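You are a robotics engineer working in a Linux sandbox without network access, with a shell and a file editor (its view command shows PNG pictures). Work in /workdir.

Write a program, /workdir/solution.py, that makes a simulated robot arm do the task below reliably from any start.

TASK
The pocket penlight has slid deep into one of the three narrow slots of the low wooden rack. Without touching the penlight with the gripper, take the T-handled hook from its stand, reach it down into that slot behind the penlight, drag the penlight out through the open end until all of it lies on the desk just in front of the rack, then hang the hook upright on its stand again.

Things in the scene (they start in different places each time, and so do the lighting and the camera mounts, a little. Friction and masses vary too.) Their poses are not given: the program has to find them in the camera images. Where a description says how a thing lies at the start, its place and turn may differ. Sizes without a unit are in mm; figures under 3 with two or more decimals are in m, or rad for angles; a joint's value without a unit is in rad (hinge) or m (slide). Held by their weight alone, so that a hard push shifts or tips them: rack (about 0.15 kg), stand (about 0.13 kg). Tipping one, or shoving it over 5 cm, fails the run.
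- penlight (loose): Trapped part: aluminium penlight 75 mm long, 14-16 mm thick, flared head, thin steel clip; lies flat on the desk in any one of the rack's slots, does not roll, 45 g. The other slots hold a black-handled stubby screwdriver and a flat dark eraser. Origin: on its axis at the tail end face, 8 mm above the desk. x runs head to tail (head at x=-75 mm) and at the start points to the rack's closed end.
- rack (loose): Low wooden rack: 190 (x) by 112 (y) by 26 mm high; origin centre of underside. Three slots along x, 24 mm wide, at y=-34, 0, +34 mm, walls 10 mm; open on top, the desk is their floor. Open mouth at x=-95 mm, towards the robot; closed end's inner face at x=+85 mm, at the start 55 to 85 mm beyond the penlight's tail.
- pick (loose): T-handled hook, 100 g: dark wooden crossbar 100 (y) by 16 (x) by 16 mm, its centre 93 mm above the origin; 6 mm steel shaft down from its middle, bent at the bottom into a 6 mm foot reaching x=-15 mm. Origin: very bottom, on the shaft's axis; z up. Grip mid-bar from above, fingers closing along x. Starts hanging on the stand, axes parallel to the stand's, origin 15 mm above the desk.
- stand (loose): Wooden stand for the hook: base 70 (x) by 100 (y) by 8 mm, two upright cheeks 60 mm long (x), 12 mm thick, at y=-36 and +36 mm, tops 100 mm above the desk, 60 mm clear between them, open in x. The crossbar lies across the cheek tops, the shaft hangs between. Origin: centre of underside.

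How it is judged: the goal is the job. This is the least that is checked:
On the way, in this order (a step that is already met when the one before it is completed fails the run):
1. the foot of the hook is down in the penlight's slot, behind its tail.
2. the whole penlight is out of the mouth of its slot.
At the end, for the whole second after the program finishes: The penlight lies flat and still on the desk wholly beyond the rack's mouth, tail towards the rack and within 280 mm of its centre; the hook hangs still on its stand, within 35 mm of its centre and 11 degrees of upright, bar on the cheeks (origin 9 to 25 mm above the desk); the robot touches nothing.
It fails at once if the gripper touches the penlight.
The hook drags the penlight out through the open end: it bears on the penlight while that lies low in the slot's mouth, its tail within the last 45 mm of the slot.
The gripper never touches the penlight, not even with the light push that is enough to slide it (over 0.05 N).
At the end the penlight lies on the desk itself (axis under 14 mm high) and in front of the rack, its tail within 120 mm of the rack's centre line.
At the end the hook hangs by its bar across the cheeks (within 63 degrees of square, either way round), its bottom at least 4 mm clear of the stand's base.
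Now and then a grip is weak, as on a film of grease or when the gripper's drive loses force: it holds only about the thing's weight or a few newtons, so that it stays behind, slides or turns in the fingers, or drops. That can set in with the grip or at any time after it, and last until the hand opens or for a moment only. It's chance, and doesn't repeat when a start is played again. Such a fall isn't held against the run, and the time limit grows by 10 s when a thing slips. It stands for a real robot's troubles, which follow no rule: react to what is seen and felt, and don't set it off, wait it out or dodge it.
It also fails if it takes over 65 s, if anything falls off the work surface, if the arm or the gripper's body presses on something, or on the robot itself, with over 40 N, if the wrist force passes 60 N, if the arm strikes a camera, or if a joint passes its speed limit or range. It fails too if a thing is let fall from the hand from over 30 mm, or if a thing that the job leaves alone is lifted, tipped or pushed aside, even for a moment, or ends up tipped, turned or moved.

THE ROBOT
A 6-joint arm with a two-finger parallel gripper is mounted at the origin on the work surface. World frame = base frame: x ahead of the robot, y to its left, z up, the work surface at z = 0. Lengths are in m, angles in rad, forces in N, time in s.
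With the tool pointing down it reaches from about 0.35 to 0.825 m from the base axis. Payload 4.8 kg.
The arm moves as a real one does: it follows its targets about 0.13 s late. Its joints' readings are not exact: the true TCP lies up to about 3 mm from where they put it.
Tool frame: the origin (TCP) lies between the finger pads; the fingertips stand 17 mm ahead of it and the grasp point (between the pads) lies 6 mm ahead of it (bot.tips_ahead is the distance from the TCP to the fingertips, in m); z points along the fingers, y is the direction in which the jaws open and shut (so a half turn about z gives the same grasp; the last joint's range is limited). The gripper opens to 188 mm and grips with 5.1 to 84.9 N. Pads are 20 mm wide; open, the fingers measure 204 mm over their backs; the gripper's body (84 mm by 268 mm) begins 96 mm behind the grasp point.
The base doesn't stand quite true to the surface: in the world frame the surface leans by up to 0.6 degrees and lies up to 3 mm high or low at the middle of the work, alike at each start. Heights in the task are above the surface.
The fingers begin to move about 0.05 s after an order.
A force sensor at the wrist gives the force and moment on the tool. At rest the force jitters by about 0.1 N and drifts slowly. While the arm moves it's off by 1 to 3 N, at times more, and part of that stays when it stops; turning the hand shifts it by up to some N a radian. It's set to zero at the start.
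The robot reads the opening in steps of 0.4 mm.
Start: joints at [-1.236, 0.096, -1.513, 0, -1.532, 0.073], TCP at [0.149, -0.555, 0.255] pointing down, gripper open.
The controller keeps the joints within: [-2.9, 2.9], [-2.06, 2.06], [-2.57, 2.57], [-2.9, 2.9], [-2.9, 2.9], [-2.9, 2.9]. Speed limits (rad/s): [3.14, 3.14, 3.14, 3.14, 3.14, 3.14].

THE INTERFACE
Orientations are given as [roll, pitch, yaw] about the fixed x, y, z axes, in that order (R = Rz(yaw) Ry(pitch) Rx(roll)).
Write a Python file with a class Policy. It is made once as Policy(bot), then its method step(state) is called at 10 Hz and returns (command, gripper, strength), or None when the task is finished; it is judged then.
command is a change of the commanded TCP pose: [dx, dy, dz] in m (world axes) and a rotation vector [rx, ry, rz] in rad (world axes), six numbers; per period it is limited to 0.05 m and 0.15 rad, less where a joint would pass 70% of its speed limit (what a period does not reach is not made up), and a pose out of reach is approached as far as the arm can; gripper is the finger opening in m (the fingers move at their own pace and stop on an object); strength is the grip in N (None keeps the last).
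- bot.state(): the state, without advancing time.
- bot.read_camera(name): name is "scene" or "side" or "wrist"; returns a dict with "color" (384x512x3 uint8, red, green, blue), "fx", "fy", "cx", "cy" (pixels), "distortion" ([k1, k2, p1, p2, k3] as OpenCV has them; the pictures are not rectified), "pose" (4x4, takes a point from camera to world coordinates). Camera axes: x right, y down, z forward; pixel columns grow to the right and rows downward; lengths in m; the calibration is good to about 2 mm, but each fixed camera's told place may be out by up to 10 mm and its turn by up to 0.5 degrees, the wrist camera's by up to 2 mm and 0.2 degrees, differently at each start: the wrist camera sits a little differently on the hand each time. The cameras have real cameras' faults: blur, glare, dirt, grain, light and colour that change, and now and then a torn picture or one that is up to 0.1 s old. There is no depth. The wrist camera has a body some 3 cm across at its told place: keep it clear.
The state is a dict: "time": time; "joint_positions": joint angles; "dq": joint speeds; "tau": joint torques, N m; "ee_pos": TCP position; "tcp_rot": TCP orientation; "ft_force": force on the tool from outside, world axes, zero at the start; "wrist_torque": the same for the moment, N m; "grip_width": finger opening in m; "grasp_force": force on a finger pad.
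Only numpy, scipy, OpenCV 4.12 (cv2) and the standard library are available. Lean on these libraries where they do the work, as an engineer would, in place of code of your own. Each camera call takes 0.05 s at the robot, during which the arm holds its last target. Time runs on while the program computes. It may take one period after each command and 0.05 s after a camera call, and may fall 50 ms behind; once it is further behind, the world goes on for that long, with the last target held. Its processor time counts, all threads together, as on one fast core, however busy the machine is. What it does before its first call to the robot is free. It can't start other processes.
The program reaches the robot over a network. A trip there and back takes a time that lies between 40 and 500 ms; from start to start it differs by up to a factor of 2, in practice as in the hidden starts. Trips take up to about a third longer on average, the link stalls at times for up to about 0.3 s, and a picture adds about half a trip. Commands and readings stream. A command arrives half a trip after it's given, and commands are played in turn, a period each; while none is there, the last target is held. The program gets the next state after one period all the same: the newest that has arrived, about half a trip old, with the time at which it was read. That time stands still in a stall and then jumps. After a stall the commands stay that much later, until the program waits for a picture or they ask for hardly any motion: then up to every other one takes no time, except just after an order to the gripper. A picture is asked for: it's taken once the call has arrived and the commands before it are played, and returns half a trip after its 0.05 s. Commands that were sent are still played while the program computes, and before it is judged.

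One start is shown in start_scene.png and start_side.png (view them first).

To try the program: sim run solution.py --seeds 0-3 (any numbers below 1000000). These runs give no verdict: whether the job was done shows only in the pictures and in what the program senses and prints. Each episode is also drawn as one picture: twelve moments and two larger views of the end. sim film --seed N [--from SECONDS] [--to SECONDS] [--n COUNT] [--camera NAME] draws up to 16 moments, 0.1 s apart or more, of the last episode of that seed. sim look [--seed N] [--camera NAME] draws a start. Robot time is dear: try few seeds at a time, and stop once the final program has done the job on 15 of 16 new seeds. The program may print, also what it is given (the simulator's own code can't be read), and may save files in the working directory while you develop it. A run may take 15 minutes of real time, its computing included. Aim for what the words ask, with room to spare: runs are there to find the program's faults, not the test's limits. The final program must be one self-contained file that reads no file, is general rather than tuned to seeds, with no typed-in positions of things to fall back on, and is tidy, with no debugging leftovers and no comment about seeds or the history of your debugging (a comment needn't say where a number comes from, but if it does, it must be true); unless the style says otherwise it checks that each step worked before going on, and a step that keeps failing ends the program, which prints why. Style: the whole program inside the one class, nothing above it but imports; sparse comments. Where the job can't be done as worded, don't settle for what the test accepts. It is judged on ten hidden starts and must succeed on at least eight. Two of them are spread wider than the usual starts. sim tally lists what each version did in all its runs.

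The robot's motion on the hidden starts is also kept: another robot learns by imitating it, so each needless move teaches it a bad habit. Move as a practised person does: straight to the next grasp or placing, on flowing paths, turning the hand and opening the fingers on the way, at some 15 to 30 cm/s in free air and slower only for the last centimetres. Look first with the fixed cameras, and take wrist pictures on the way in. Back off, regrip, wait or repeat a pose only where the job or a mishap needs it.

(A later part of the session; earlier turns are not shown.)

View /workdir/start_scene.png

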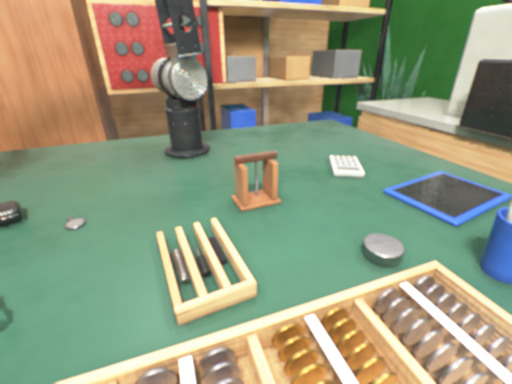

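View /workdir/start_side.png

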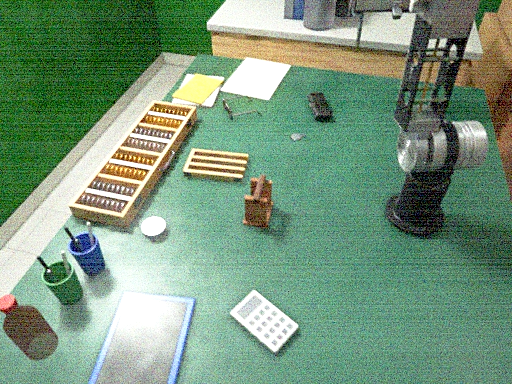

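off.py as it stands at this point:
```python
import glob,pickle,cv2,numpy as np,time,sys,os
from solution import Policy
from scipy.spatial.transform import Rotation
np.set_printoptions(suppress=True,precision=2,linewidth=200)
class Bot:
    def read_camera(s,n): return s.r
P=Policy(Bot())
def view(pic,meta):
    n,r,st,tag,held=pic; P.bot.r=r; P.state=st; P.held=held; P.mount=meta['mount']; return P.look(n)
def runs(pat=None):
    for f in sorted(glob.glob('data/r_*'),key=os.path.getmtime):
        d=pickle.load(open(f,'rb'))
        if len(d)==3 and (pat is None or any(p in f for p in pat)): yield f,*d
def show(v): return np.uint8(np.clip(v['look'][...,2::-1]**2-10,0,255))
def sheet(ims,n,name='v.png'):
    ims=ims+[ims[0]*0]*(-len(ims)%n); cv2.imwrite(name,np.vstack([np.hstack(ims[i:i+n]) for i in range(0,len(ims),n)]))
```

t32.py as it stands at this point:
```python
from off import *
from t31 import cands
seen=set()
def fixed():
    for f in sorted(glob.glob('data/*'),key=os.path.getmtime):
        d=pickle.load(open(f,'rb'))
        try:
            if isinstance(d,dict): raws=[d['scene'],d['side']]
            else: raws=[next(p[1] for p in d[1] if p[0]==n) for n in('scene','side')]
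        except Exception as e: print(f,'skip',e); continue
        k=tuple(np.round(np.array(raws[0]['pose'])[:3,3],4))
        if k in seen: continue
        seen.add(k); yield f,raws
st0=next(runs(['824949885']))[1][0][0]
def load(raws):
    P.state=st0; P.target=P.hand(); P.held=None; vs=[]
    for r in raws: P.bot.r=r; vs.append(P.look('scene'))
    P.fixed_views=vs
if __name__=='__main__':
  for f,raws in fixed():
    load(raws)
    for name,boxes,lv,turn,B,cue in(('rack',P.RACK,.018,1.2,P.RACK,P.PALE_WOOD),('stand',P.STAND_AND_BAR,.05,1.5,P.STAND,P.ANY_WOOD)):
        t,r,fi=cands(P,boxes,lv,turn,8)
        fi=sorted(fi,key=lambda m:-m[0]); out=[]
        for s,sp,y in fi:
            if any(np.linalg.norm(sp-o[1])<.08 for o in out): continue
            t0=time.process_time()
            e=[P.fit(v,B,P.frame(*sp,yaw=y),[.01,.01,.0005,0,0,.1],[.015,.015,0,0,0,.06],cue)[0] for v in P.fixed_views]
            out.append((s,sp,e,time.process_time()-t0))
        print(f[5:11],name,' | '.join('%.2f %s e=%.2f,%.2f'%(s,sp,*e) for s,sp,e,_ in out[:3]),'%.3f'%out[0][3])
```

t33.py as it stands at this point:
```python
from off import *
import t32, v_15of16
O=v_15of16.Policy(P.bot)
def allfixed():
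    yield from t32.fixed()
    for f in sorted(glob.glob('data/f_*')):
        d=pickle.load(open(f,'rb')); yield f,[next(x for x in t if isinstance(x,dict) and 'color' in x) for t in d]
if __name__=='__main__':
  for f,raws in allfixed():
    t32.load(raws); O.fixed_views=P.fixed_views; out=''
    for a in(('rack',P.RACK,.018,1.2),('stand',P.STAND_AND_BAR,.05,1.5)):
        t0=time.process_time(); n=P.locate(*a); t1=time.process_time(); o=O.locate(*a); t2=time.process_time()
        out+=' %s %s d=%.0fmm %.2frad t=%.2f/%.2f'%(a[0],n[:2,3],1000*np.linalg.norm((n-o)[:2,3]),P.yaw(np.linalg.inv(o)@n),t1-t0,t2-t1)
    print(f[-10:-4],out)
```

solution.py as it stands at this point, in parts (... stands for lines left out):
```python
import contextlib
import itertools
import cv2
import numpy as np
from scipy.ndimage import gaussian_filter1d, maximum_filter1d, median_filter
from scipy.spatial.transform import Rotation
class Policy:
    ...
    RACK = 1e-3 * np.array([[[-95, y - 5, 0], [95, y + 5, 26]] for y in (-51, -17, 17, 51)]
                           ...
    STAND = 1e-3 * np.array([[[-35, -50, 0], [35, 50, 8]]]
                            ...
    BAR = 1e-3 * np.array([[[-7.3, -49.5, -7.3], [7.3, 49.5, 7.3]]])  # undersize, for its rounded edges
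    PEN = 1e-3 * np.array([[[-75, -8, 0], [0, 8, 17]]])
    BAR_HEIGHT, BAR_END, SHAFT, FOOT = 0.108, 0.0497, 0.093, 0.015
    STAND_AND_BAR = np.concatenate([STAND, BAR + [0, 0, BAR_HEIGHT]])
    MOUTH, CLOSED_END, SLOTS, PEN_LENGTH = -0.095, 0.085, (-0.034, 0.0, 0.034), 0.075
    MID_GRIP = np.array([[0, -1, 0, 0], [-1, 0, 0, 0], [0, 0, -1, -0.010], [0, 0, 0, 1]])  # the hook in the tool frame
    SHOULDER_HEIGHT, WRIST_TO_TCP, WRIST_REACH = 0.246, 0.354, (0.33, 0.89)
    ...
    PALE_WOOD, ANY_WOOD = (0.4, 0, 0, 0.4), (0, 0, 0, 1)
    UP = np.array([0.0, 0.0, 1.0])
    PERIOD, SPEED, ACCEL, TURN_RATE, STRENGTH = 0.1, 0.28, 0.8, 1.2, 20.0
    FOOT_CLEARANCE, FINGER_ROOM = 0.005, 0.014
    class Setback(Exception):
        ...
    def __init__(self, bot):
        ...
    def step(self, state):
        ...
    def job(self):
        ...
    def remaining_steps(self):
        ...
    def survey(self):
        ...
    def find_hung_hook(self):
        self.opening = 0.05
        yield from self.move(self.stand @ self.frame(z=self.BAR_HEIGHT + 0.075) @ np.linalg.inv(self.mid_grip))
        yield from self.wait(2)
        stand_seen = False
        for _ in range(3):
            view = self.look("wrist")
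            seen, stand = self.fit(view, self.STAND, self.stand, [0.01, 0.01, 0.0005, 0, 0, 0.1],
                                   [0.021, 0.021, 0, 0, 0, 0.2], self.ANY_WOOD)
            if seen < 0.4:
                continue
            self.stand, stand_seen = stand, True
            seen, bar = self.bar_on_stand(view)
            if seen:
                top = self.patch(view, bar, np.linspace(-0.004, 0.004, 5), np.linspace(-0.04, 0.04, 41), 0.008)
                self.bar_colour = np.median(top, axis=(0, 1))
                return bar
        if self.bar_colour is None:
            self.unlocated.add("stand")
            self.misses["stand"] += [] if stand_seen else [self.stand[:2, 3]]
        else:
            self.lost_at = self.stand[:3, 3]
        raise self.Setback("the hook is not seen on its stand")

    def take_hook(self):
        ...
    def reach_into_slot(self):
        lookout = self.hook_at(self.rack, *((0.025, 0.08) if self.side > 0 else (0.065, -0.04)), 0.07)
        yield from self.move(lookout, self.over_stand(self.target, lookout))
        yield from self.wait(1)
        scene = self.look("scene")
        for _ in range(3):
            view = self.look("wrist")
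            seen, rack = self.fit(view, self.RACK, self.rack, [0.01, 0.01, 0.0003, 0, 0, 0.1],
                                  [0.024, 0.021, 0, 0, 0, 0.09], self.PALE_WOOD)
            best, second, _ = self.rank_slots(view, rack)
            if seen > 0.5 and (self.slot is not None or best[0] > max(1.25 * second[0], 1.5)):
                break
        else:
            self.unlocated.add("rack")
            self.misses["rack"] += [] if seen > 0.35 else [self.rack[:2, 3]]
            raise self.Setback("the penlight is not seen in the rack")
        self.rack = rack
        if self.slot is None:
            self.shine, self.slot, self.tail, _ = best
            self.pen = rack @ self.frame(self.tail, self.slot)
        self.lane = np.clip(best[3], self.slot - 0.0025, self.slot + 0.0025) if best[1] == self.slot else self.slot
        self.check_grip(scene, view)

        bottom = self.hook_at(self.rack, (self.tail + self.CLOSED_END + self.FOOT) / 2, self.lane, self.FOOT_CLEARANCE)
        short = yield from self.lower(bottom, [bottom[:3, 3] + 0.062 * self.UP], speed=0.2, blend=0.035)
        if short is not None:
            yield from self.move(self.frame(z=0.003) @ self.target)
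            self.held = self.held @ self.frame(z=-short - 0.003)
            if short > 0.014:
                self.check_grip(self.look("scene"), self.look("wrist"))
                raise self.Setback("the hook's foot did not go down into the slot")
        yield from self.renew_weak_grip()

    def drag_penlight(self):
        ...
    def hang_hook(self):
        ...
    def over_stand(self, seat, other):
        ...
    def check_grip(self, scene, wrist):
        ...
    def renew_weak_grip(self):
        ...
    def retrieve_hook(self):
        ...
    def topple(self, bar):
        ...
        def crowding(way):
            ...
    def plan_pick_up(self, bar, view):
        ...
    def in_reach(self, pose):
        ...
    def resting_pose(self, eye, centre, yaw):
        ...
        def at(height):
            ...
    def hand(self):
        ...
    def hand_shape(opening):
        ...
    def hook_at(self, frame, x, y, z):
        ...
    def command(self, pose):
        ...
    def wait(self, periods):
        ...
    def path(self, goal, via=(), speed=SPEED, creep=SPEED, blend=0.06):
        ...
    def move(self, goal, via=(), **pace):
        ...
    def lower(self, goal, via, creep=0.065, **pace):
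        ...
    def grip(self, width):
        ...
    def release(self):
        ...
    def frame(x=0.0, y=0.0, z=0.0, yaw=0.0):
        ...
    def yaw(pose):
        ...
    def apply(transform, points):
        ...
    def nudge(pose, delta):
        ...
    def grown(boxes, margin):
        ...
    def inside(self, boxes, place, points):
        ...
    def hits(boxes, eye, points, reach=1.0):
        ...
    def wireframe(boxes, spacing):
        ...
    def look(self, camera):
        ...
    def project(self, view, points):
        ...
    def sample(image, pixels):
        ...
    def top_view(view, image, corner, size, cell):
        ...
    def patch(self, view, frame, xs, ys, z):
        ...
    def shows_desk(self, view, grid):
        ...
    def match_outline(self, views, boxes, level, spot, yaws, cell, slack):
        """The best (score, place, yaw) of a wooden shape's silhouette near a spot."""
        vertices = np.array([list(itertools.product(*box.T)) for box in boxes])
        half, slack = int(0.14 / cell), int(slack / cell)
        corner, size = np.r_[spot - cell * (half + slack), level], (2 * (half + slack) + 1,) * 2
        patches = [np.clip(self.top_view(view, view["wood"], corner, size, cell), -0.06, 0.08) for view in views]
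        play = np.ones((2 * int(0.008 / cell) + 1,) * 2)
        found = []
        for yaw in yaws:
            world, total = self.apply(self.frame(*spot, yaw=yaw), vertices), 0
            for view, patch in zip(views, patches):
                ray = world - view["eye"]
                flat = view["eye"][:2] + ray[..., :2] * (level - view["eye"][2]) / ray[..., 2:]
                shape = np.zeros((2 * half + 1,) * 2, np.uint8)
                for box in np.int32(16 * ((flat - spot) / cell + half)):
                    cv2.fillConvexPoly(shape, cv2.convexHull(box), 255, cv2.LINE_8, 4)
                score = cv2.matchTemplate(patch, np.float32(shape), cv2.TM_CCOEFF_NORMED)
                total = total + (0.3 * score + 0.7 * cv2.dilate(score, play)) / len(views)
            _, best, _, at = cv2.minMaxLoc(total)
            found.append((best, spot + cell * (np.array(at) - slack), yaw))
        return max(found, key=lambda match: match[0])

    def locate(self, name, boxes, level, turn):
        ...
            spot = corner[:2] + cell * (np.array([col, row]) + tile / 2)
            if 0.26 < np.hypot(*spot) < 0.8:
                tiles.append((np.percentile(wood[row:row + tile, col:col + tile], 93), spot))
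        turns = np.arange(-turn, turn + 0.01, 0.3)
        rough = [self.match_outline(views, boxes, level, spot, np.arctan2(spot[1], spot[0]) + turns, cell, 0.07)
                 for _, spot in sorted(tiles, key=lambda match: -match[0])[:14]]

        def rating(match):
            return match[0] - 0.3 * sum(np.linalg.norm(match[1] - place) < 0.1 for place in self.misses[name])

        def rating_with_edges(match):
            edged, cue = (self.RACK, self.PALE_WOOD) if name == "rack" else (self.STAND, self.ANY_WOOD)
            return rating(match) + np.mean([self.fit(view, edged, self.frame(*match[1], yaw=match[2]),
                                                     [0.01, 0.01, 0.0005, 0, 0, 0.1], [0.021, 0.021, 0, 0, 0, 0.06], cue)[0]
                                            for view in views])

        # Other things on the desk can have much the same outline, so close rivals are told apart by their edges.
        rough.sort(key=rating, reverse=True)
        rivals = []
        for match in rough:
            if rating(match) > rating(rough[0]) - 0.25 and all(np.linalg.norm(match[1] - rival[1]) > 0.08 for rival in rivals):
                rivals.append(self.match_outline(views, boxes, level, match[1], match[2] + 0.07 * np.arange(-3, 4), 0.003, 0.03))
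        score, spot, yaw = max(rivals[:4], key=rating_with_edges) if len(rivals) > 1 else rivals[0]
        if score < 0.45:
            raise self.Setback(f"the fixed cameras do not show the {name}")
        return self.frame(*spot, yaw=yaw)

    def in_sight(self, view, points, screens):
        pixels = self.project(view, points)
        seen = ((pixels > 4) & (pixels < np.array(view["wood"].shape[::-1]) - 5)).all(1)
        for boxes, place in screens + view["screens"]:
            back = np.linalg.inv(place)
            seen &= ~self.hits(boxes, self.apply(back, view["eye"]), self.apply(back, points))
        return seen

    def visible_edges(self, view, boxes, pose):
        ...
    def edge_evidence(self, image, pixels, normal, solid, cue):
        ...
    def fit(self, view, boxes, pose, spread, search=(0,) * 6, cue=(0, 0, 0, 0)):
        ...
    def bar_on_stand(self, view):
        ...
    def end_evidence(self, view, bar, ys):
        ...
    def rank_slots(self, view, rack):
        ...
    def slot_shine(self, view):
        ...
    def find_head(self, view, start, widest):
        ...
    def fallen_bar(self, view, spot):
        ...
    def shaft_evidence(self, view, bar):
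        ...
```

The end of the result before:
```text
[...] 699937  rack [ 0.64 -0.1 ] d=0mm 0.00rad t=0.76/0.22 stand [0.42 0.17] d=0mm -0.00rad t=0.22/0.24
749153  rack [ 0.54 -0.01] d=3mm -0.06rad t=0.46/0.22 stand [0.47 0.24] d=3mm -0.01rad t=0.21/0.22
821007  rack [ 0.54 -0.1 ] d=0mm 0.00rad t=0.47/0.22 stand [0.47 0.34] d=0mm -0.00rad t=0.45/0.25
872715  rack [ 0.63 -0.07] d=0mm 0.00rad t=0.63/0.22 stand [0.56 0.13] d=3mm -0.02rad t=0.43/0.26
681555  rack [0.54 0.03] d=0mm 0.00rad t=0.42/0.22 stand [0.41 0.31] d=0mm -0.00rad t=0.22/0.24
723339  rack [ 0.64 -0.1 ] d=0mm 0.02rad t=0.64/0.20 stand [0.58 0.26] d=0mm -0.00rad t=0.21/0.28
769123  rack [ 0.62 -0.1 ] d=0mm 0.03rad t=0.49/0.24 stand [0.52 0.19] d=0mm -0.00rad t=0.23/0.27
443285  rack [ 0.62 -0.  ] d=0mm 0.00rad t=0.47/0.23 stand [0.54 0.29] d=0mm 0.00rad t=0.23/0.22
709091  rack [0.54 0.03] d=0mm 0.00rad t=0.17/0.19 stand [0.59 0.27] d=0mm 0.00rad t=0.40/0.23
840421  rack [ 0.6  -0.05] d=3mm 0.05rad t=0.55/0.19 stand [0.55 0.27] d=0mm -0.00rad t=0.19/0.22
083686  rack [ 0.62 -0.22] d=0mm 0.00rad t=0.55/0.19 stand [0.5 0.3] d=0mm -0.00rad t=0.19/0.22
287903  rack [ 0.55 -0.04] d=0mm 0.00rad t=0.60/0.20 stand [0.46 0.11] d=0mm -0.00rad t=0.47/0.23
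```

```bash
cd /workdir && cat > t34.py <<'E'
from off import *
import t32, v_15of16
O=v_15of16.Policy(P.bot)
E=[]
for f,raws in t32.fixed():
    d=pickle.load(open(f,'rb'))
    if len(d)!=3: continue
    meta=d[2]; t32.load(raws); O.fixed_views=P.fixed_views
    a=('rack',P.RACK,.018,1.2); n=P.locate(*a); o=O.locate(*a)
    fits=[P.fit(v,P.RACK,n,[0.01, 0.01, 0.0005, 0, 0, 0.1], [0.021, 0.021, 0, 0, 0, 0.06],P.PALE_WOOD) for v in P.fixed_views]
    if '824949885' in f: print('110',[(round(s,2),p[:2,3]*1000,P.yaw(p)) for s,p in fits],n[:2,3]*1000,P.yaw(n)); continue
    e=lambda p:(lambda q:[q[0,3]*1000,q[1,3]*1000,P.yaw(q)*100])(np.linalg.inv(meta['rack'])@p)
    row=e(n)+e(o)+e(fits[0][1])+e(fits[1][1]); E.append(row)
    w=[p for p in d[1] if p[3]=='reach_into_slot' and p[0]=='wrist']
    r=None
    if w:
        s,rk=P.fit(view(w[0],meta),P.RACK,n,[0.01, 0.01, 0.0003, 0, 0, 0.1],[0.024, 0.021, 0, 0, 0, 0.09],P.PALE_WOOD); r=np.r_[s,e(rk)]
    print(np.round(row,0),r)
print(abs(np.array(E)).max(0)); print(abs(np.array(E)).mean(0))
E
python3 t34.py | grep -v skip
```

```text
[-4.  0.  3. -4.  0.  3. -4. -3.  1. -3.  9.  1.] [ 0.84 -0.88  0.03  0.03]
[ 4. -1. -1.  4. -1.  0.  5. -0.  0.  5. -1.  1.] [ 0.86 -0.29  0.07  0.01]
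[ 0.  1.  3.  0.  1. -2.  1.  1. -1.  6.  5.  1.] [ 0.88 -0.02  0.34  0.15]
[ 3. -1.  0.  3. -1.  1.  7. -1.  0.  5.  3.  7.] [ 0.89 -0.69  0.67  0.31]
[ -4.  -7.  -0.  -7.  -7.  -2.  14.  -6.  -0.  -4. -13.   2.] [ 0.85 -0.8   0.36  0.05]
[ 7. -0. -0.  7. -0. -0.  7.  1. -0.  8.  5.  2.] [ 0.86 -0.18 -0.41 -0.29]
[13. -9. -1. 13. -9. -1.  4. -8.  2. 16. -4.  3.] [ 0.84 -0.86  0.38  0.08]
[-11.   5.   2. -11.   5.   2.   2.   4.   0.  -7.  17.   2.] [ 0.84 -0.92  0.65  0.25]
[ 2.  4. -2.  3.  7.  4. -0. -0. -1.  6. 24.  2.] [ 0.88 -0.11  0.03  0.11]
[  1.  -0.   3.   1.  -0.   1.   3.  -1.   0.  12. -23.   1.] [ 0.85 -0.1  -0.2  -0.12]
[ 1.  1.  0.  1.  1.  0.  3.  0. -0.  0. -0.  2.] [ 0.84 -0.06  0.82  0.21]
[ 16.  -2.  -2.  16.  -2.  -2.  15.  -0.  -0.  14. -11.   2.] [ 0.93 -0.6  -0.42 -0.07]
[ 0. -0.  3.  0.  0.  0.  9. -2.  0. -3.  9.  2.] None
[ 8.  1.  2.  8.  1.  2. 16. -0. -0. -1. 12.  1.] [ 0.83 -0.15  0.1   0.04]
[ 5.  0.  2.  5.  0.  2. 10.  3.  2.  6. -9.  3.] [ 0.87 -0.32  0.86  0.71]
[ -6.  -3.   2.  -9.  -3.  -3.  -1.  -4.  -0. -11.   6.  -0.] [ 0.92 -0.14  0.11 -0.01]
[ 6. -6.  2.  6. -6.  2.  4. -6. -1. 12. -6.  4.] [ 0.89 -0.44 -0.17 -0.06]
[ 7.  1. -3.  7.  1. -1. -1.  1.  1. 14.  3.  0.] [ 0.9  -0.26 -0.52 -0.15]
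[ 0.  0.  0.  0.  0.  0.  1.  1.  3. -2.  1.  4.] None
[ -2.   0.  -1.  -2.   0.   1.   1.  -1.  -1.   2. -11.   1.] [ 0.89 -0.06 -0.03 -0.09]
[-2.  2.  2. -2.  2.  2. 12.  3. -0. -8.  4.  1.] [ 0.84 -0.89 -0.18 -0.11]
[ 1.  9. -2.  1.  9. -2.  5.  9.  0. -3.  6.  1.] [ 0.85 -0.16  0.06  0.02]
[ 2.  1.  3.  2.  1.  1. 11.  2.  1.  6.  1.  2.] [ 0.92 -0.61 -0.07 -0.02]
[  0. -16.  -3.   0. -16.  -3.   4. -16.  -1.  -4. -10.   0.] [  0.91  -0.81 -10.53  -0.21]
[ 5.  4.  3.  5.  4. -3.  5.  6.  0.  6. -7.  1.] [0.69 0.09 0.07 0.1 ]
[ 6. -5.  1.  6. -5.  1. 16. -7. -0. -7. 12.  1.] [ 0.89 -0.29  0.3   0.31]
[  8.   1.  -1.   8.   1.  -1.  10.   3.  -0.  16. -20.   8.] [ 0.87  0.   -0.   -0.  ]
[-4. -7.  0. -4. -7.  0.  4. -5.  1.  3. -8.  2.] [ 0.92 -0.    0.    0.  ]
[-2. -0.  1. -2. -0.  1. -3. -1.  1.  5.  6.  2.] [0.88 0.   0.   0.  ]
[-12.  -5.   1. -12.  -5.   1.   3.  -4.  -1. -11.   7.   1.] [0.92 0.   0.   0.  ]
[  1.  -9.  -3.   1.  -9.  -3.   3. -13.  -1.  -1.   8.   1.] [ 0.8   0.08 -0.16  0.23]
[ -7.  -2.  -1. -13.  -2.   4.   5.  -4.   0.  -4.   2.   0.] [ 0.91 -0.53  0.14 -0.02]
110 [(np.float64(0.29), array([ 657.13, -122.77]), np.float64(0.20912798275428343)), (np.float64(0.59), array([ 670.26, -139.73]), np.float64(0.0347215409256472))] [ 657. -126.] 0.20934011279925524
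[15.59 15.88  3.44 15.59 15.88  4.39 16.16 15.6   2.91 16.39 24.45  7.87]
[4.73 3.25 1.66 5.12 3.33 1.62 5.95 3.6  0.66 6.59 8.29 1.99]
```

```bash
cd /workdir && cat > t35.py <<'E'
from off import *
import t32, t31
for f,raws in t32.fixed():
    d=pickle.load(open(f,'rb'))
    if len(d)!=3: continue
    meta=d[2]; t32.load(raws)
    for name,boxes,lv,turn,B,cue in(('rack',P.RACK,.018,1.2,P.RACK,P.PALE_WOOD),('stand',P.STAND_AND_BAR,.05,1.5,P.STAND,P.ANY_WOOD)):
        t,r,fi=t31.cands(P,boxes,lv,turn,8); out=[]
        for s,sp,y in fi:
            if any(np.linalg.norm(sp-o[1])<.08 for o in out): continue
            t0=time.process_time()
            e0,p=P.fit(P.fixed_views[0],B,P.frame(*sp,yaw=y),[.01,.01,.0005,0,0,.1],[.018,.018,0,0,0,.22],cue)
            e1,q=P.fit(P.fixed_views[1],B,P.frame(*sp,yaw=P.yaw(p)),[.01,.01,.0005,0,0,.02],[.018,.018,0,0,0,0],cue)
            T=np.linalg.inv(meta[name]); w=lambda a:(a+np.pi/2)%np.pi-np.pi/2
            out.append((s,sp,e0,e1,time.process_time()-t0,w(P.yaw(T@P.frame(yaw=y))),w(P.yaw(T@p)),p,q))
        print(f[-10:-4],name,'yawerr %.2f %.2f'%out[0][5:7],' | '.join('%.2f e=%.2f,%.2f'%(o[0],o[2],o[3]) for o in out[:3]),'%.2f'%out[0][4])
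        if '949885' in f and name=='rack': print('rack110',out[1][1]*1000,out[1][7][:2,3]*1000,P.yaw(out[1][7]),out[1][8][:2,3]*1000)
E
python3 t35.py > o35.txt; grep rack o35.txt; grep stand o35.txt
```

```text
682655 rack yawerr 0.03 0.01 0.91 e=0.78,0.70 | 0.73 e=0.24,0.40 | 0.60 e=0.33,0.30 0.20
046055 rack yawerr -0.01 0.00 0.89 e=0.81,0.64 | 0.73 e=0.26,0.09 | 0.39 e=0.30,0.29 0.14
858954 rack yawerr 0.03 -0.01 0.89 e=0.90,0.71 | 0.67 e=0.23,0.15 | 0.52 e=0.27,0.18 0.14
540789 rack yawerr 0.00 0.00 0.90 e=0.86,0.25 | 0.62 e=0.26,0.09 | 0.43 e=0.42,0.15 0.17
598567 rack yawerr -0.00 -0.00 0.79 e=0.72,0.92 | 0.59 e=0.27,0.21 | 0.54 e=0.31,0.20 0.12
047680 rack yawerr -0.00 -0.00 0.81 e=0.63,0.75 | 0.63 e=0.14,0.17 | 0.48 e=0.20,0.24 0.12
555774 rack yawerr -0.01 0.02 0.90 e=0.83,0.62 | 0.68 e=0.19,0.19 | 0.45 e=0.30,0.27 0.13
044966 rack yawerr 0.02 0.00 0.77 e=0.88,0.73 | 0.69 e=0.27,0.09 | 0.58 e=0.23,0.25 0.15
262993 rack yawerr -0.02 -0.01 0.81 e=0.85,0.75 | 0.68 e=0.30,0.09 | 0.44 e=0.25,0.12 0.17
064192 rack yawerr 0.03 0.00 0.78 e=0.84,0.62 | 0.64 e=0.38,0.11 | 0.58 e=0.45,0.19 0.16
792564 rack yawerr 0.00 -0.00 0.92 e=0.81,0.68 | 0.72 e=0.25,0.12 | 0.43 e=0.21,0.18 0.16
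884098 rack yawerr -0.02 -0.00 0.89 e=0.75,0.95 | 0.69 e=0.27,0.20 | 0.56 e=0.31,0.21 0.15
710226 rack yawerr 0.03 0.00 0.87 e=0.77,0.82 | 0.69 e=0.24,0.19 | 0.45 e=0.23,0.23 0.17
172722 rack yawerr 0.02 -0.00 0.83 e=0.79,0.59 | 0.53 e=0.18,0.13 | 0.49 e=0.29,0.47 0.14
669705 rack yawerr 0.02 0.02 0.83 e=0.91,0.62 | 0.68 e=0.27,0.42 | 0.56 e=0.31,0.29 0.11
144697 rack yawerr 0.02 -0.00 0.88 e=0.85,0.66 | 0.73 e=0.22,0.34 | 0.50 e=0.26,0.31 0.12
061374 rack yawerr -1.47 -1.49 0.68 e=0.22,0.17 | 0.78 e=0.90,0.79 | 0.50 e=0.25,0.27 0.14
927215 rack yawerr -0.03 0.01 0.88 e=0.70,0.82 | 0.72 e=0.26,0.15 | 0.52 e=0.37,0.25 0.15
013200 rack yawerr 0.00 0.03 0.84 e=0.74,0.70 | 0.67 e=0.22,0.17 | 0.54 e=0.24,0.21 0.13
661572 rack yawerr -0.01 -0.01 0.91 e=0.92,0.70 | 0.63 e=0.20,0.20 | 0.43 e=0.36,0.49 0.17
655499 rack yawerr -1.44 -1.29 0.62 e=0.21,0.23 | 0.67 e=0.63,0.76 | 0.54 e=0.46,0.32 0.13
508040 rack yawerr -0.02 0.00 0.89 e=0.72,0.78 | 0.65 e=0.25,0.17 | 0.43 e=0.40,0.56 0.11
765282 rack yawerr 0.03 0.01 0.86 e=0.64,0.63 | 0.53 e=0.12,0.19 | 0.48 e=0.39,0.12 0.10
455173 rack yawerr -0.03 -0.01 0.90 e=0.80,0.92 | 0.63 e=0.15,0.17 | 0.53 e=0.41,0.18 0.16
101724 rack yawerr 0.03 0.00 0.88 e=0.73,0.67 | 0.63 e=0.28,0.12 | 0.50 e=0.31,0.34 0.09
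443603 rack yawerr 0.01 -0.00 0.83 e=0.82,0.67 | 0.62 e=0.23,0.11 | 0.57 e=0.21,0.13 0.15
998663 rack yawerr -0.01 -0.00 0.84 e=0.78,0.82 | 0.71 e=0.24,0.10 | 0.45 e=0.33,0.24 0.18
459051 rack yawerr -1.33 -1.40 0.71 e=0.25,0.11 | 0.79 e=0.85,0.60 | 0.51 e=0.47,0.10 0.14
339818 rack yawerr 0.01 0.01 0.91 e=0.81,0.63 | 0.73 e=0.30,0.09 | 0.44 e=0.24,0.12 0.16
891194 rack yawerr 0.01 -0.01 0.79 e=0.90,0.66 | 0.48 e=0.45,0.22 | 0.44 e=0.31,0.19 0.11
768129 rack yawerr -0.03 -0.01 0.76 e=0.72,0.72 | 0.68 e=0.26,0.11 | 0.54 e=0.25,0.27 0.12
789507 rack yawerr -0.01 0.00 0.72 e=0.83,0.71 | 0.66 e=0.26,0.11 | 0.50 e=0.33,0.22 0.16
949885 rack yawerr 0.00 0.02 0.70 e=0.29,0.18 | 0.60 e=0.48,0.66 | 0.50 e=0.37,0.17 0.14
rack110 [ 657. -126.] [ 658.37 -106.37] -0.01265197498542573 [ 669.97 -138.75]
682655 stand yawerr -0.03 0.04 0.87 e=0.74,0.88 | 0.58 e=0.34,0.37 | 0.55 e=0.37,0.46 0.11
046055 stand yawerr 0.00 0.02 0.89 e=0.70,0.75 | 0.52 e=0.28,0.36 | 0.48 e=0.16,0.08 0.11
858954 stand yawerr 0.12 -0.05 0.93 e=0.64,0.81 | 0.51 e=0.27,0.32 | 0.48 e=0.29,0.38 0.11
540789 stand yawerr -0.11 -0.06 0.82 e=0.77,0.58 | 0.51 e=0.42,0.23 | 0.44 e=0.45,0.34 0.10
598567 stand yawerr 0.01 0.00 0.89 e=0.53,0.80 | 0.45 e=0.12,0.08 | 0.43 e=0.23,0.62 0.09
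047680 stand yawerr -0.00 -0.00 0.75 e=0.60,0.60 | 0.46 e=0.07,0.04 | 0.42 e=0.43,0.31 0.09
555774 stand yawerr -0.04 0.01 0.82 e=0.73,0.89 | 0.59 e=0.32,0.31 | 0.45 e=0.10,0.08 0.10
044966 stand yawerr 0.04 0.04 0.94 e=0.44,0.83 | 0.62 e=0.24,0.50 | 0.43 e=0.19,0.10 0.10
262993 stand yawerr -0.01 0.07 0.87 e=0.57,0.82 | 0.51 e=0.24,0.20 | 0.46 e=0.22,0.27 0.11
064192 stand yawerr -0.01 -0.00 0.83 e=0.78,0.74 | 0.56 e=0.35,0.32 | 0.42 e=0.26,0.36 0.12
792564 stand yawerr -0.08 -0.06 0.90 e=0.65,0.77 | 0.52 e=0.28,0.29 | 0.46 e=0.19,0.08 0.11
884098 stand yawerr 0.04 0.01 0.93 e=0.66,0.76 | 0.58 e=0.30,0.39 | 0.44 e=0.00,0.27 0.08
710226 stand yawerr 0.05 0.02 0.91 e=0.61,0.76 | 0.42 e=0.52,0.24 | 0.45 e=0.34,0.52 0.08
172722 stand yawerr 0.07 0.10 0.91 e=0.48,0.81 | 0.64 e=0.33,0.30 | 0.48 e=0.28,0.22 0.08
669705 stand yawerr 0.06 0.12 0.91 e=0.47,0.80 | 0.57 e=0.22,0.49 | 0.41 e=0.24,0.43 0.08
144697 stand yawerr -0.01 -0.02 0.93 e=0.69,0.83 | 0.58 e=0.23,0.43 | 0.46 e=0.20,0.51 0.10
061374 stand yawerr -0.01 -0.04 0.74 e=0.68,0.77 | 0.64 e=0.35,0.57 | 0.46 e=0.17,0.16 0.11
927215 stand yawerr -0.05 -0.06 0.92 e=0.68,0.84 | 0.55 e=0.40,0.38 | 0.55 e=0.27,0.46 0.12
013200 stand yawerr 0.04 0.03 0.93 e=0.54,0.81 | 0.53 e=0.31,0.30 | 0.51 e=0.31,0.58 0.10
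661572 stand yawerr -0.00 -0.02 0.93 e=0.63,0.70 | 0.48 e=0.27,0.35 | 0.45 e=0.15,0.18 0.12
655499 stand yawerr 0.03 -0.01 0.81 e=0.64,0.87 | 0.44 e=0.11,0.08 | 0.34 e=0.22,0.28 0.08
508040 stand yawerr -0.03 -0.01 0.90 e=0.73,0.83 | 0.56 e=0.19,0.47 | 0.50 e=0.35,0.31 0.06
765282 stand yawerr -0.07 -0.02 0.91 e=0.58,0.78 | 0.64 e=0.38,0.18 | 0.45 e=0.15,0.09 0.09
455173 stand yawerr -0.04 0.01 0.94 e=0.56,0.85 | 0.54 e=0.30,0.31 | 0.45 e=0.09,0.07 0.07
101724 stand yawerr 0.04 -0.02 0.90 e=0.47,0.82 | 0.57 e=0.21,0.36 | 0.48 e=0.23,0.28 0.12
443603 stand yawerr -0.03 0.02 0.90 e=0.58,0.78 | 0.48 e=0.26,0.25 | 0.44 e=0.06,0.04 0.07
998663 stand yawerr 0.01 0.00 0.93 e=0.67,0.80 | 0.55 e=0.23,0.43 | 0.46 e=0.18,0.10 0.12
459051 stand yawerr 0.08 0.03 0.94 e=0.57,0.84 | 0.47 e=0.21,0.15 | 0.50 e=0.36,0.27 0.13
339818 stand yawerr 0.04 -0.03 0.93 e=0.55,0.80 | 0.55 e=0.27,0.30 | 0.47 e=0.19,0.17 0.07
891194 stand yawerr -0.06 -0.03 0.89 e=0.50,0.80 | 0.58 e=0.32,0.41 | 0.42 e=0.05,0.05 0.09
768129 stand yawerr -0.01 -0.03 0.82 e=0.64,0.87 | 0.62 e=0.32,0.56 | 0.43 e=0.14,0.13 0.09
789507 stand yawerr -0.02 -0.02 0.93 e=0.55,0.82 | 0.64 e=0.37,0.50 | 0.47 e=0.22,0.08 0.09
949885 stand yawerr -0.04 -0.01 0.88 e=0.58,0.72 | 0.50 e=0.13,0.08 | 0.52 e=0.25,0.51 0.10
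```

```bash
cd /workdir && cat > t36.py <<'E'
from off import *
import t32, t31, itertools, types
MODE={}
def match_outline(self, views, boxes, level, spot, yaws, cell, slack):
    vertices = np.array([list(itertools.product(*box.T)) for box in boxes])
    half, slack = int(0.14 / cell), int(slack / cell)
    corner, size = np.r_[spot - cell * (half + slack), level], (2 * (half + slack) + 1,) * 2
    patches = [np.clip(self.top_view(view, view["wood"], corner, size, cell), -0.06, MODE['hi']) for view in views]
    play = np.ones((2 * int(0.008 / cell) + 1,) * 2)
    found = []
    for yaw in yaws:
        world, total = self.apply(self.frame(*spot, yaw=yaw), vertices), 0
        for view, patch in zip(views, patches):
            ray = world - view["eye"]
            flat = view["eye"][:2] + ray[..., :2] * (level - view["eye"][2]) / ray[..., 2:]
            shape = np.zeros((2 * half + 1,) * 2, np.uint8)
            for box in np.int32(16 * ((flat - spot) / cell + half)):
                cv2.fillConvexPoly(shape, cv2.convexHull(box), 255, cv2.LINE_8, 4)
            if MODE['ring']:
                k=2*int(MODE['ring']/cell)+1
                inner=shape>0; ring=(cv2.dilate(shape,cv2.getStructuringElement(cv2.MORPH_ELLIPSE,(k,k)))>0)&~inner
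                score=cv2.matchTemplate(patch,np.float32(inner/inner.sum()-ring/ring.sum()),cv2.TM_CCORR)/(MODE['hi']+.06)
            else: score = cv2.matchTemplate(patch, np.float32(shape), cv2.TM_CCOEFF_NORMED)
            total = total + (0.3 * score + 0.7 * cv2.dilate(score, play)) / len(views)
        _, best, _, at = cv2.minMaxLoc(total)
        found.append((best, spot + cell * (np.array(at) - slack), yaw))
    return max(found, key=lambda match: match[0])
P.match_outline=types.MethodType(match_outline,P)
data=[]
for f,raws in t32.fixed():
    d=pickle.load(open(f,'rb'))
    if len(d)==3:
        meta=d[2]
        if '949885' in f: meta['rack']=P.frame(.668,-.139,0,.02)
        t32.load(raws); data.append((f,P.fixed_views,meta))
for mode in(dict(hi=.08,ring=0),dict(hi=.08,ring=.018),dict(hi=.08,ring=.03),dict(hi=.04,ring=.018),dict(hi=.12,ring=.018)):
    MODE.update(mode); print(mode)
    for name,boxes,lv,turn in(('rack',P.RACK,.018,1.2),('stand',P.STAND_AND_BAR,.05,1.5)):
        R=[]
        for f,vs,meta in data:
            P.fixed_views=vs; t,r,fi=t31.cands(P,boxes,lv,turn,7); T=np.linalg.inv(meta[name])
            near=lambda m:np.linalg.norm(m[1]-meta[name][:2,3])<.06
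            good=[m for m in fi if near(m)]; bad=max([m[0] for m in fi+r if not near(m)])
            if not good: print('none',f); continue
            m=good[0]; q=T@P.frame(*m[1],yaw=m[2]); R.append([m[0],bad,m[0]-bad,q[0,3]*1000,q[1,3]*1000,(P.yaw(q)+np.pi/2)%np.pi-np.pi/2])
        R=np.array(R); print(name,'min true %.2f max false %.2f margins'%(R[:,0].min(),R[:,1].max()),np.sort(R[:,2])[:5],'maxerr',abs(R[:-1,3:]).max(0),'mean',abs(R[:-1,3:]).mean(0),'110',R[-1])
E
python3 t36.py | grep -v skip
```

```text
{'hi': 0.08, 'ring': 0}
rack min true 0.60 max false 0.74 margins [-0.1   0.05  0.06  0.07  0.07] maxerr [15.59 15.88  0.03] mean [4.73 3.25 0.02] 110 [  0.6    0.7   -0.1  -10.74  13.22   0.19]
stand min true 0.74 max false 0.64 margins [0.1  0.2  0.22 0.26 0.27] maxerr [13.95 13.65  0.12] mean [4.59 3.81 0.04] 110 [  0.88   0.52   0.36  14.03 -15.89  -0.04]
{'hi': 0.08, 'ring': 0.018}
rack min true 0.48 max false 0.38 margins [0.16 0.26 0.26 0.27 0.3 ] maxerr [15.81 15.88  0.04] mean [4.7  3.27 0.02] 110 [ 0.48  0.32  0.16 -1.98  1.04  0.01]
stand min true 0.57 max false 0.42 margins [0.28 0.33 0.36 0.36 0.39] maxerr [13.95 16.23  0.11] mean [4.47 3.63 0.03] 110 [  0.7    0.33   0.36  14.03 -15.89  -0.04]
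{'hi': 0.08, 'ring': 0.03}
rack min true 0.47 max false 0.44 margins [0.11 0.23 0.26 0.27 0.3 ] maxerr [15.59 15.88  0.04] mean [4.54 3.3  0.02] 110 [ 0.47  0.36  0.11 -4.98  1.1   0.01]
stand min true 0.58 max false 0.46 margins [0.25 0.33 0.33 0.38 0.38] maxerr [13.95 13.65  0.12] mean [4.49 3.61 0.04] 110 [  0.73   0.32   0.41  14.03 -15.89  -0.04]
{'hi': 0.04, 'ring': 0.018}
rack min true 0.54 max false 0.42 margins [0.11 0.28 0.29 0.29 0.3 ] maxerr [15.81 16.07  0.11] mean [4.67 3.65 0.02] 110 [ 0.54  0.42  0.11 -1.98  1.04  0.01]
stand min true 0.64 max false 0.49 margins [0.28 0.32 0.34 0.36 0.37] maxerr [13.95 13.65  0.11] mean [4.55 3.53 0.03] 110 [  0.67   0.31   0.36  17.   -16.33   0.03]
{'hi': 0.12, 'ring': 0.018}
rack min true 0.42 max false 0.37 margins [0.11 0.16 0.19 0.19 0.23] maxerr [15.81 15.88  0.04] mean [4.88 3.29 0.02] 110 [ 0.42  0.31  0.11 -1.98  1.04  0.01]
stand min true 0.50 max false 0.38 margins [0.26 0.35 0.36 0.36 0.38] maxerr [13.95 16.23  0.11] mean [4.47 3.63 0.03] 110 [  0.69   0.25   0.44  14.03 -15.89  -0.04]
```

```bash
cd /workdir && python3 - <<'E'
s=open('solution.py').read()
old=s[s.index('\n        def rating(match):'):s.index('    def in_sight(')]
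new='''
        def rating(match):
            return match[0] - 0.25 * sum(np.linalg.norm(match[1] - place) < 0.1 for place in self.misses[name])

        fine = [self.match_outline(views, boxes, level, spot, yaw + 0.07 * np.arange(-3, 4), 0.003, 0.03)
                for _, spot, yaw in sorted(rough, key=rating)[-3:]]
        score, spot, yaw = max(fine, key=rating)
        if score < 0.28:
            raise self.Setback(f"the fixed cameras do not show the {name}")
        return self.frame(*spot, yaw=yaw)

'''
s=s.replace(old,new)
s=s.replace('''        """The best (score, place, yaw) of a wooden shape's silhouette near a spot."""''','''        """The best (score, place, yaw) near a spot of a silhouette that is woodier than a ring around it."""''')
s=s.replace('''np.clip(self.top_view(view, view["wood"], corner, size, cell), -0.06, 0.08) for view in views]
        play = np.ones((2 * int(0.008 / cell) + 1,) * 2)
''','''np.clip(self.top_view(view, view["wood"], corner, size, cell), -0.06, 0.08) / 0.14 for view in views]
        play = np.ones((2 * int(0.008 / cell) + 1,) * 2)
        halo = cv2.getStructuringElement(cv2.MORPH_ELLIPSE, (2 * int(0.018 / cell) + 1,) * 2)
''')
s=s.replace('''                score = cv2.matchTemplate(patch, np.float32(shape), cv2.TM_CCOEFF_NORMED)
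''','''                ring = cv2.dilate(shape, halo) - shape
                score = cv2.matchTemplate(patch, np.float32(shape / shape.sum() - ring / ring.sum()), cv2.TM_CCORR)
''')
s=s.replace('''            self.misses["stand"] += [] if stand_seen else [self.stand[:2, 3]]
''','''            if not stand_seen:
                self.misses["stand"].append(self.stand[:2, 3])
''')
s=s.replace('''            self.unlocated.add("rack")
            self.misses["rack"] += [] if seen > 0.35 else [self.rack[:2, 3]]
''','''            self.unlocated.add("rack")
            if seen < 0.35:
                self.misses["rack"].append(self.rack[:2, 3])
                raise self.Setback("the rack is not where the fixed cameras seemed to show it")
''')
open('solution.py','w').write(s)
E
diff v_15of16.py solution.py; python3 t33.py | grep -v skip | awk '{print}' | cut -c1-120
```

```text
40c40
<         self.unlocated = {"rack", "stand"}
---
>         self.unlocated, self.misses = {"rack", "stand"}, {"rack": [], "stand": []}
100a101
>         stand_seen = False
107c108
<             self.stand = stand
---
>             self.stand, stand_seen = stand, True
114a116,117
>             if not stand_seen:
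>                 self.misses["stand"].append(self.stand[:2, 3])
141a145,147
>             if seen < 0.35:
>                 self.misses["rack"].append(self.rack[:2, 3])
>                 raise self.Setback("the rack is not where the fixed cameras seemed to show it")
542c548
<         """The best (score, place, yaw) of a wooden shape's silhouette near a spot."""
---
>         """The best (score, place, yaw) near a spot of a silhouette that is woodier than a ring around it."""
546c552
<         patches = [np.clip(self.top_view(view, view["wood"], corner, size, cell), -0.06, 0.08) for view in views]
---
>         patches = [np.clip(self.top_view(view, view["wood"], corner, size, cell), -0.06, 0.08) / 0.14 for view in views]
547a554
>         halo = cv2.getStructuringElement(cv2.MORPH_ELLIPSE, (2 * int(0.018 / cell) + 1,) * 2)
557c564,565
<                 score = cv2.matchTemplate(patch, np.float32(shape), cv2.TM_CCOEFF_NORMED)
---
>                 ring = cv2.dilate(shape, halo) - shape
>                 score = cv2.matchTemplate(patch, np.float32(shape / shape.sum() - ring / ring.sum()), cv2.TM_CCORR)
574a583,586
> 
>         def rating(match):
>             return match[0] - 0.25 * sum(np.linalg.norm(match[1] - place) < 0.1 for place in self.misses[name])
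> 
576,578c588,590
<                 for _, spot, yaw in sorted(rough, key=lambda match: -match[0])[:3]]
<         score, spot, yaw = max(fine, key=lambda match: match[0])
<         if score < 0.5:
---
>                 for _, spot, yaw in sorted(rough, key=rating)[-3:]]
>         score, spot, yaw = max(fine, key=rating)
>         if score < 0.28:
794150  rack [ 0.53 -0.01] d=0mm -0.00rad t=0.23/0.20 stand [0.47 0.17] d=0mm -0.00rad t=0.25/0.24
752526  rack [ 0.61 -0.01] d=0mm -0.01rad t=0.22/0.20 stand [0.57 0.28] d=0mm -0.00rad t=0.25/0.24
730613  rack [ 0.57 -0.16] d=0mm -0.00rad t=0.22/0.20 stand [0.53 0.25] d=0mm 0.03rad t=0.25/0.24
590690  rack [ 0.59 -0.03] d=3mm 0.00rad t=0.22/0.21 stand [0.53 0.32] d=0mm 0.02rad t=0.25/0.24
682655  rack [ 0.57 -0.07] d=0mm 0.00rad t=0.22/0.20 stand [0.49 0.31] d=3mm -0.02rad t=0.25/0.24
046055  rack [0.54 0.01] d=3mm -0.00rad t=0.22/0.21 stand [0.37 0.32] d=0mm -0.01rad t=0.26/0.24
858954  rack [ 0.58 -0.02] d=0mm 0.00rad t=0.22/0.21 stand [0.46 0.32] d=3mm -0.00rad t=0.25/0.24
540789  rack [ 0.5  -0.01] d=0mm 0.00rad t=0.22/0.21 stand [0.44 0.26] d=0mm 0.02rad t=0.25/0.24
598567  rack [ 0.64 -0.03] d=9mm 0.02rad t=0.22/0.21 stand [0.54 0.25] d=3mm -0.03rad t=0.25/0.24
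047680  rack [ 0.63 -0.07] d=0mm 0.00rad t=0.22/0.20 stand [0.56 0.13] d=3mm -0.02rad t=0.25/0.24
555774  rack [ 0.54 -0.1 ] d=0mm -0.00rad t=0.22/0.21 stand [0.47 0.34] d=0mm -0.00rad t=0.26/0.24
044966  rack [ 0.64 -0.1 ] d=3mm 0.00rad t=0.22/0.21 stand [0.42 0.17] d=0mm -0.07rad t=0.25/0.24
262993  rack [ 0.55 -0.01] d=3mm 0.00rad t=0.22/0.21 stand [0.47 0.23] d=8mm -0.01rad t=0.25/0.24
064192  rack [ 0.64 -0.1 ] d=3mm -0.02rad t=0.22/0.21 stand [0.58 0.26] d=0mm -0.00rad t=0.25/0.24
792564  rack [0.54 0.03] d=0mm 0.00rad t=0.22/0.21 stand [0.41 0.31] d=0mm -0.00rad t=0.25/0.23
884098  rack [ 0.62 -0.01] d=3mm 0.00rad t=0.22/0.21 stand [0.54 0.29] d=3mm -0.07rad t=0.25/0.23
710226  rack [ 0.63 -0.11] d=7mm -0.00rad t=0.21/0.20 stand [0.52 0.19] d=0mm -0.00rad t=0.25/0.23
172722  rack [0.53 0.04] d=7mm 0.00rad t=0.21/0.20 stand [0.59 0.27] d=0mm 0.00rad t=0.24/0.23
669705  rack [ 0.62 -0.22] d=0mm 0.00rad t=0.21/0.20 stand [0.5 0.3] d=0mm -0.00rad t=0.24/0.23
144697  rack [ 0.61 -0.02] d=0mm 0.02rad t=0.22/0.20 stand [0.48 0.26] d=0mm -0.00rad t=0.24/0.20
061374  rack [ 0.55 -0.04] d=3mm 0.00rad t=0.20/0.18 stand [0.46 0.1 ] d=4mm -0.00rad t=0.20/0.18
927215  rack [ 0.6  -0.05] d=0mm -0.00rad t=0.23/0.23 stand [0.55 0.27] d=0mm 0.07rad t=0.28/0.26
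013200  rack [ 0.59 -0.11] d=0mm -0.00rad t=0.17/0.16 stand [0.48 0.33] d=3mm -0.03rad t=0.21/0.20
661572  rack [0.59 0.03] d=0mm 0.00rad t=0.22/0.18 stand [0.41 0.35] d=0mm 0.00rad t=0.21/0.23
655499  rack [0.65 0.02] d=3mm -0.00rad t=0.16/0.15 stand [0.47 0.21] d=0mm -0.00rad t=0.18/0.23
508040  rack [ 0.58 -0.04] d=0mm 0.00rad t=0.16/0.14 stand [0.47 0.37] d=0mm 0.00rad t=0.18/0.18
765282  rack [ 0.63 -0.09] d=7mm -0.00rad t=0.16/0.14 stand [0.59 0.26] d=0mm 0.07rad t=0.18/0.16
455173  rack [ 0.5  -0.11] d=0mm 0.00rad t=0.15/0.14 stand [0.34 0.28] d=0mm 0.00rad t=0.20/0.18
101724  rack [ 0.62 -0.12] d=3mm -0.00rad t=0.23/0.23 stand [0.53 0.31] d=0mm 0.07rad t=0.26/0.23
443603  rack [ 0.53 -0.05] d=4mm -0.00rad t=0.21/0.16 stand [0.4  0.31] d=4mm 0.00rad t=0.18/0.19
998663  rack [ 0.64 -0.17] d=3mm 0.00rad t=0.22/0.23 stand [0.55 0.22] d=0mm -0.00rad t=0.28/0.26
459051  rack [ 0.64 -0.15] d=6mm 0.00rad t=0.23/0.23 stand [0.49 0.26] d=4mm 0.00rad t=0.27/0.25
339818  rack [ 0.51 -0.11] d=0mm -0.00rad t=0.23/0.22 stand [0.46 0.24] d=0mm -0.00rad t=0.28/0.21
891194  rack [ 0.63 -0.01] d=9mm -0.00rad t=0.21/0.19 stand [0.59 0.29] d=0mm 0.07rad t=0.25/0.25
768129  rack [ 0.54 -0.06] d=3mm 0.07rad t=0.23/0.20 stand [0.43 0.13] d=0mm 0.00rad t=0.22/0.26
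789507  rack [ 0.65 -0.04] d=9mm -0.05rad t=0.20/0.23 stand [0.61 0.25] d=4mm 0.00rad t=0.24/0.19
949885  rack [ 0.67 -0.14] d=673mm -1.69rad t=0.16/0.21 stand [0.45 0.19] d=0mm 0.00rad t=0.28/0.26
663102  rack [ 0.61 -0.01] d=0mm -0.01rad t=0.23/0.18 stand [0.57 0.28] d=0mm -0.00rad t=0.27/0.25
887532  rack [ 0.59 -0.03] d=3mm 0.00rad t=0.24/0.23 stand [0.53 0.32] d=0mm 0.02rad t=0.28/0.25
942684  rack [ 0.53 -0.01] d=0mm -0.00rad t=0.24/0.23 stand [0.47 0.17] d=0mm -0.00rad t=0.28/0.27
808340  rack [ 0.57 -0.07] d=3mm 0.00rad t=0.24/0.22 stand [0.49 0.31] d=3mm 0.02rad t=0.27/0.26
500543  rack [ 0.5  -0.01] d=0mm 0.00rad t=0.24/0.22 stand [0.44 0.26] d=0mm 0.09rad t=0.28/0.25
894270  rack [0.54 0.01] d=3mm -0.00rad t=0.23/0.22 stand [0.37 0.32] d=0mm 0.00rad t=0.27/0.25
151938  rack [ 0.58 -0.02] d=0mm 0.00rad t=0.23/0.22 stand [0.46 0.32] d=3mm -0.00rad t=0.25/0.26
633400  rack [ 0.64 -0.03] d=9mm 0.02rad t=0.23/0.20 stand [0.54 0.25] d=3mm -0.00rad t=0.24/0.22
699937  rack [ 0.64 -0.1 ] d=3mm 0.00rad t=0.21/0.19 stand [0.42 0.17] d=0mm -0.00rad t=0.23/0.22
749153  rack [ 0.55 -0.01] d=3mm 0.00rad t=0.21/0.19 stand [0.47 0.23] d=8mm -0.01rad t=0.23/0.22
821007  rack [ 0.54 -0.1 ] d=0mm -0.00rad t=0.21/0.20 stand [0.47 0.34] d=0mm -0.00rad t=0.23/0.22
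872715  rack [ 0.63 -0.07] d=0mm 0.00rad t=0.21/0.19 stand [0.56 0.13] d=3mm -0.02rad t=0.23/0.20
681555  rack [0.54 0.03] d=0mm 0.00rad t=0.16/0.15 stand [0.41 0.31] d=0mm -0.00rad t=0.19/0.19
723339  rack [ 0.64 -0.1 ] d=3mm 0.00rad t=0.18/0.19 stand [0.58 0.26] d=0mm -0.00rad t=0.19/0.23
769123  rack [ 0.63 -0.11] d=7mm -0.00rad t=0.17/0.15 stand [0.52 0.19] d=0mm -0.00rad t=0.26/0.26
443285  rack [ 0.62 -0.01] d=3mm 0.00rad t=0.24/0.21 stand [0.54 0.29] d=3mm -0.07rad t=0.23/0.21
709091  rack [0.53 0.04] d=7mm 0.00rad t=0.21/0.20 stand [0.59 0.27] d=0mm 0.00rad t=0.28/0.26
840421  rack [ 0.6  -0.05] d=0mm -0.00rad t=0.23/0.22 stand [0.55 0.27] d=0mm 0.07rad t=0.26/0.27
083686  rack [ 0.62 -0.22] d=0mm 0.00rad t=0.23/0.20 stand [0.5 0.3] d=0mm -0.00rad t=0.27/0.27
287903  rack [ 0.55 -0.04] d=3mm 0.00rad t=0.25/0.17 stand [0.46 0.1 ] d=4mm -0.00rad t=0.21/0.22
```

```bash
cd /workdir && sim run solution.py --seeds 110 && sim run solution.py --seeds 200-203
```

```text
seed 110: ran (17.39 s, 0.33 s of it while the program computed)
  peaks (forces smoothed over 0.04 s; joint_speed as a share of its limit): {'wrist_N': 4.04, 'joint_speed': 0.28}
  printed:
    Done: the penlight is out and the hook hangs on its stand.
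seed 110 drawn, picture: /workdir/pics/film_89_110.png
1 run
seed 200: ran (15.74 s, 0.38 s of it while the program computed)
  peaks (forces smoothed over 0.04 s; joint_speed as a share of its limit): {'wrist_N': 4.0, 'joint_speed': 0.29}
  printed:
    Done: the penlight is out and the hook hangs on its stand.
seed 201: ran (17.04 s, 0.4 s of it while the program computed)
  peaks (forces smoothed over 0.04 s; joint_speed as a share of its limit): {'wrist_N': 4.14, 'joint_speed': 0.3}
  printed:
    Done: the penlight is out and the hook hangs on its stand.
seed 202: ran (15.78 s, 0.38 s of it while the program computed)
  peaks (forces smoothed over 0.04 s; joint_speed as a share of its limit): {'wrist_N': 3.88, 'joint_speed': 0.29}
  printed:
    Done: the penlight is out and the hook hangs on its stand.
seed 203: ran (16.54 s, 0.36 s of it while the program computed)
  peaks (forces smoothed over 0.04 s; joint_speed as a share of its limit): {'wrist_N': 4.06, 'joint_speed': 0.34}
  printed:
    Done: the penlight is out and the hook hangs on its stand.
seed 200 drawn, picture: /workdir/pics/film_93_200.png
seed 201 drawn, picture: /workdir/pics/film_93_201.png
seed 202 drawn, picture: /workdir/pics/film_93_202.png
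seed 203 drawn, picture: /workdir/pics/film_93_203.png
4 run
```

View /workdir/pics/film_89_110.png

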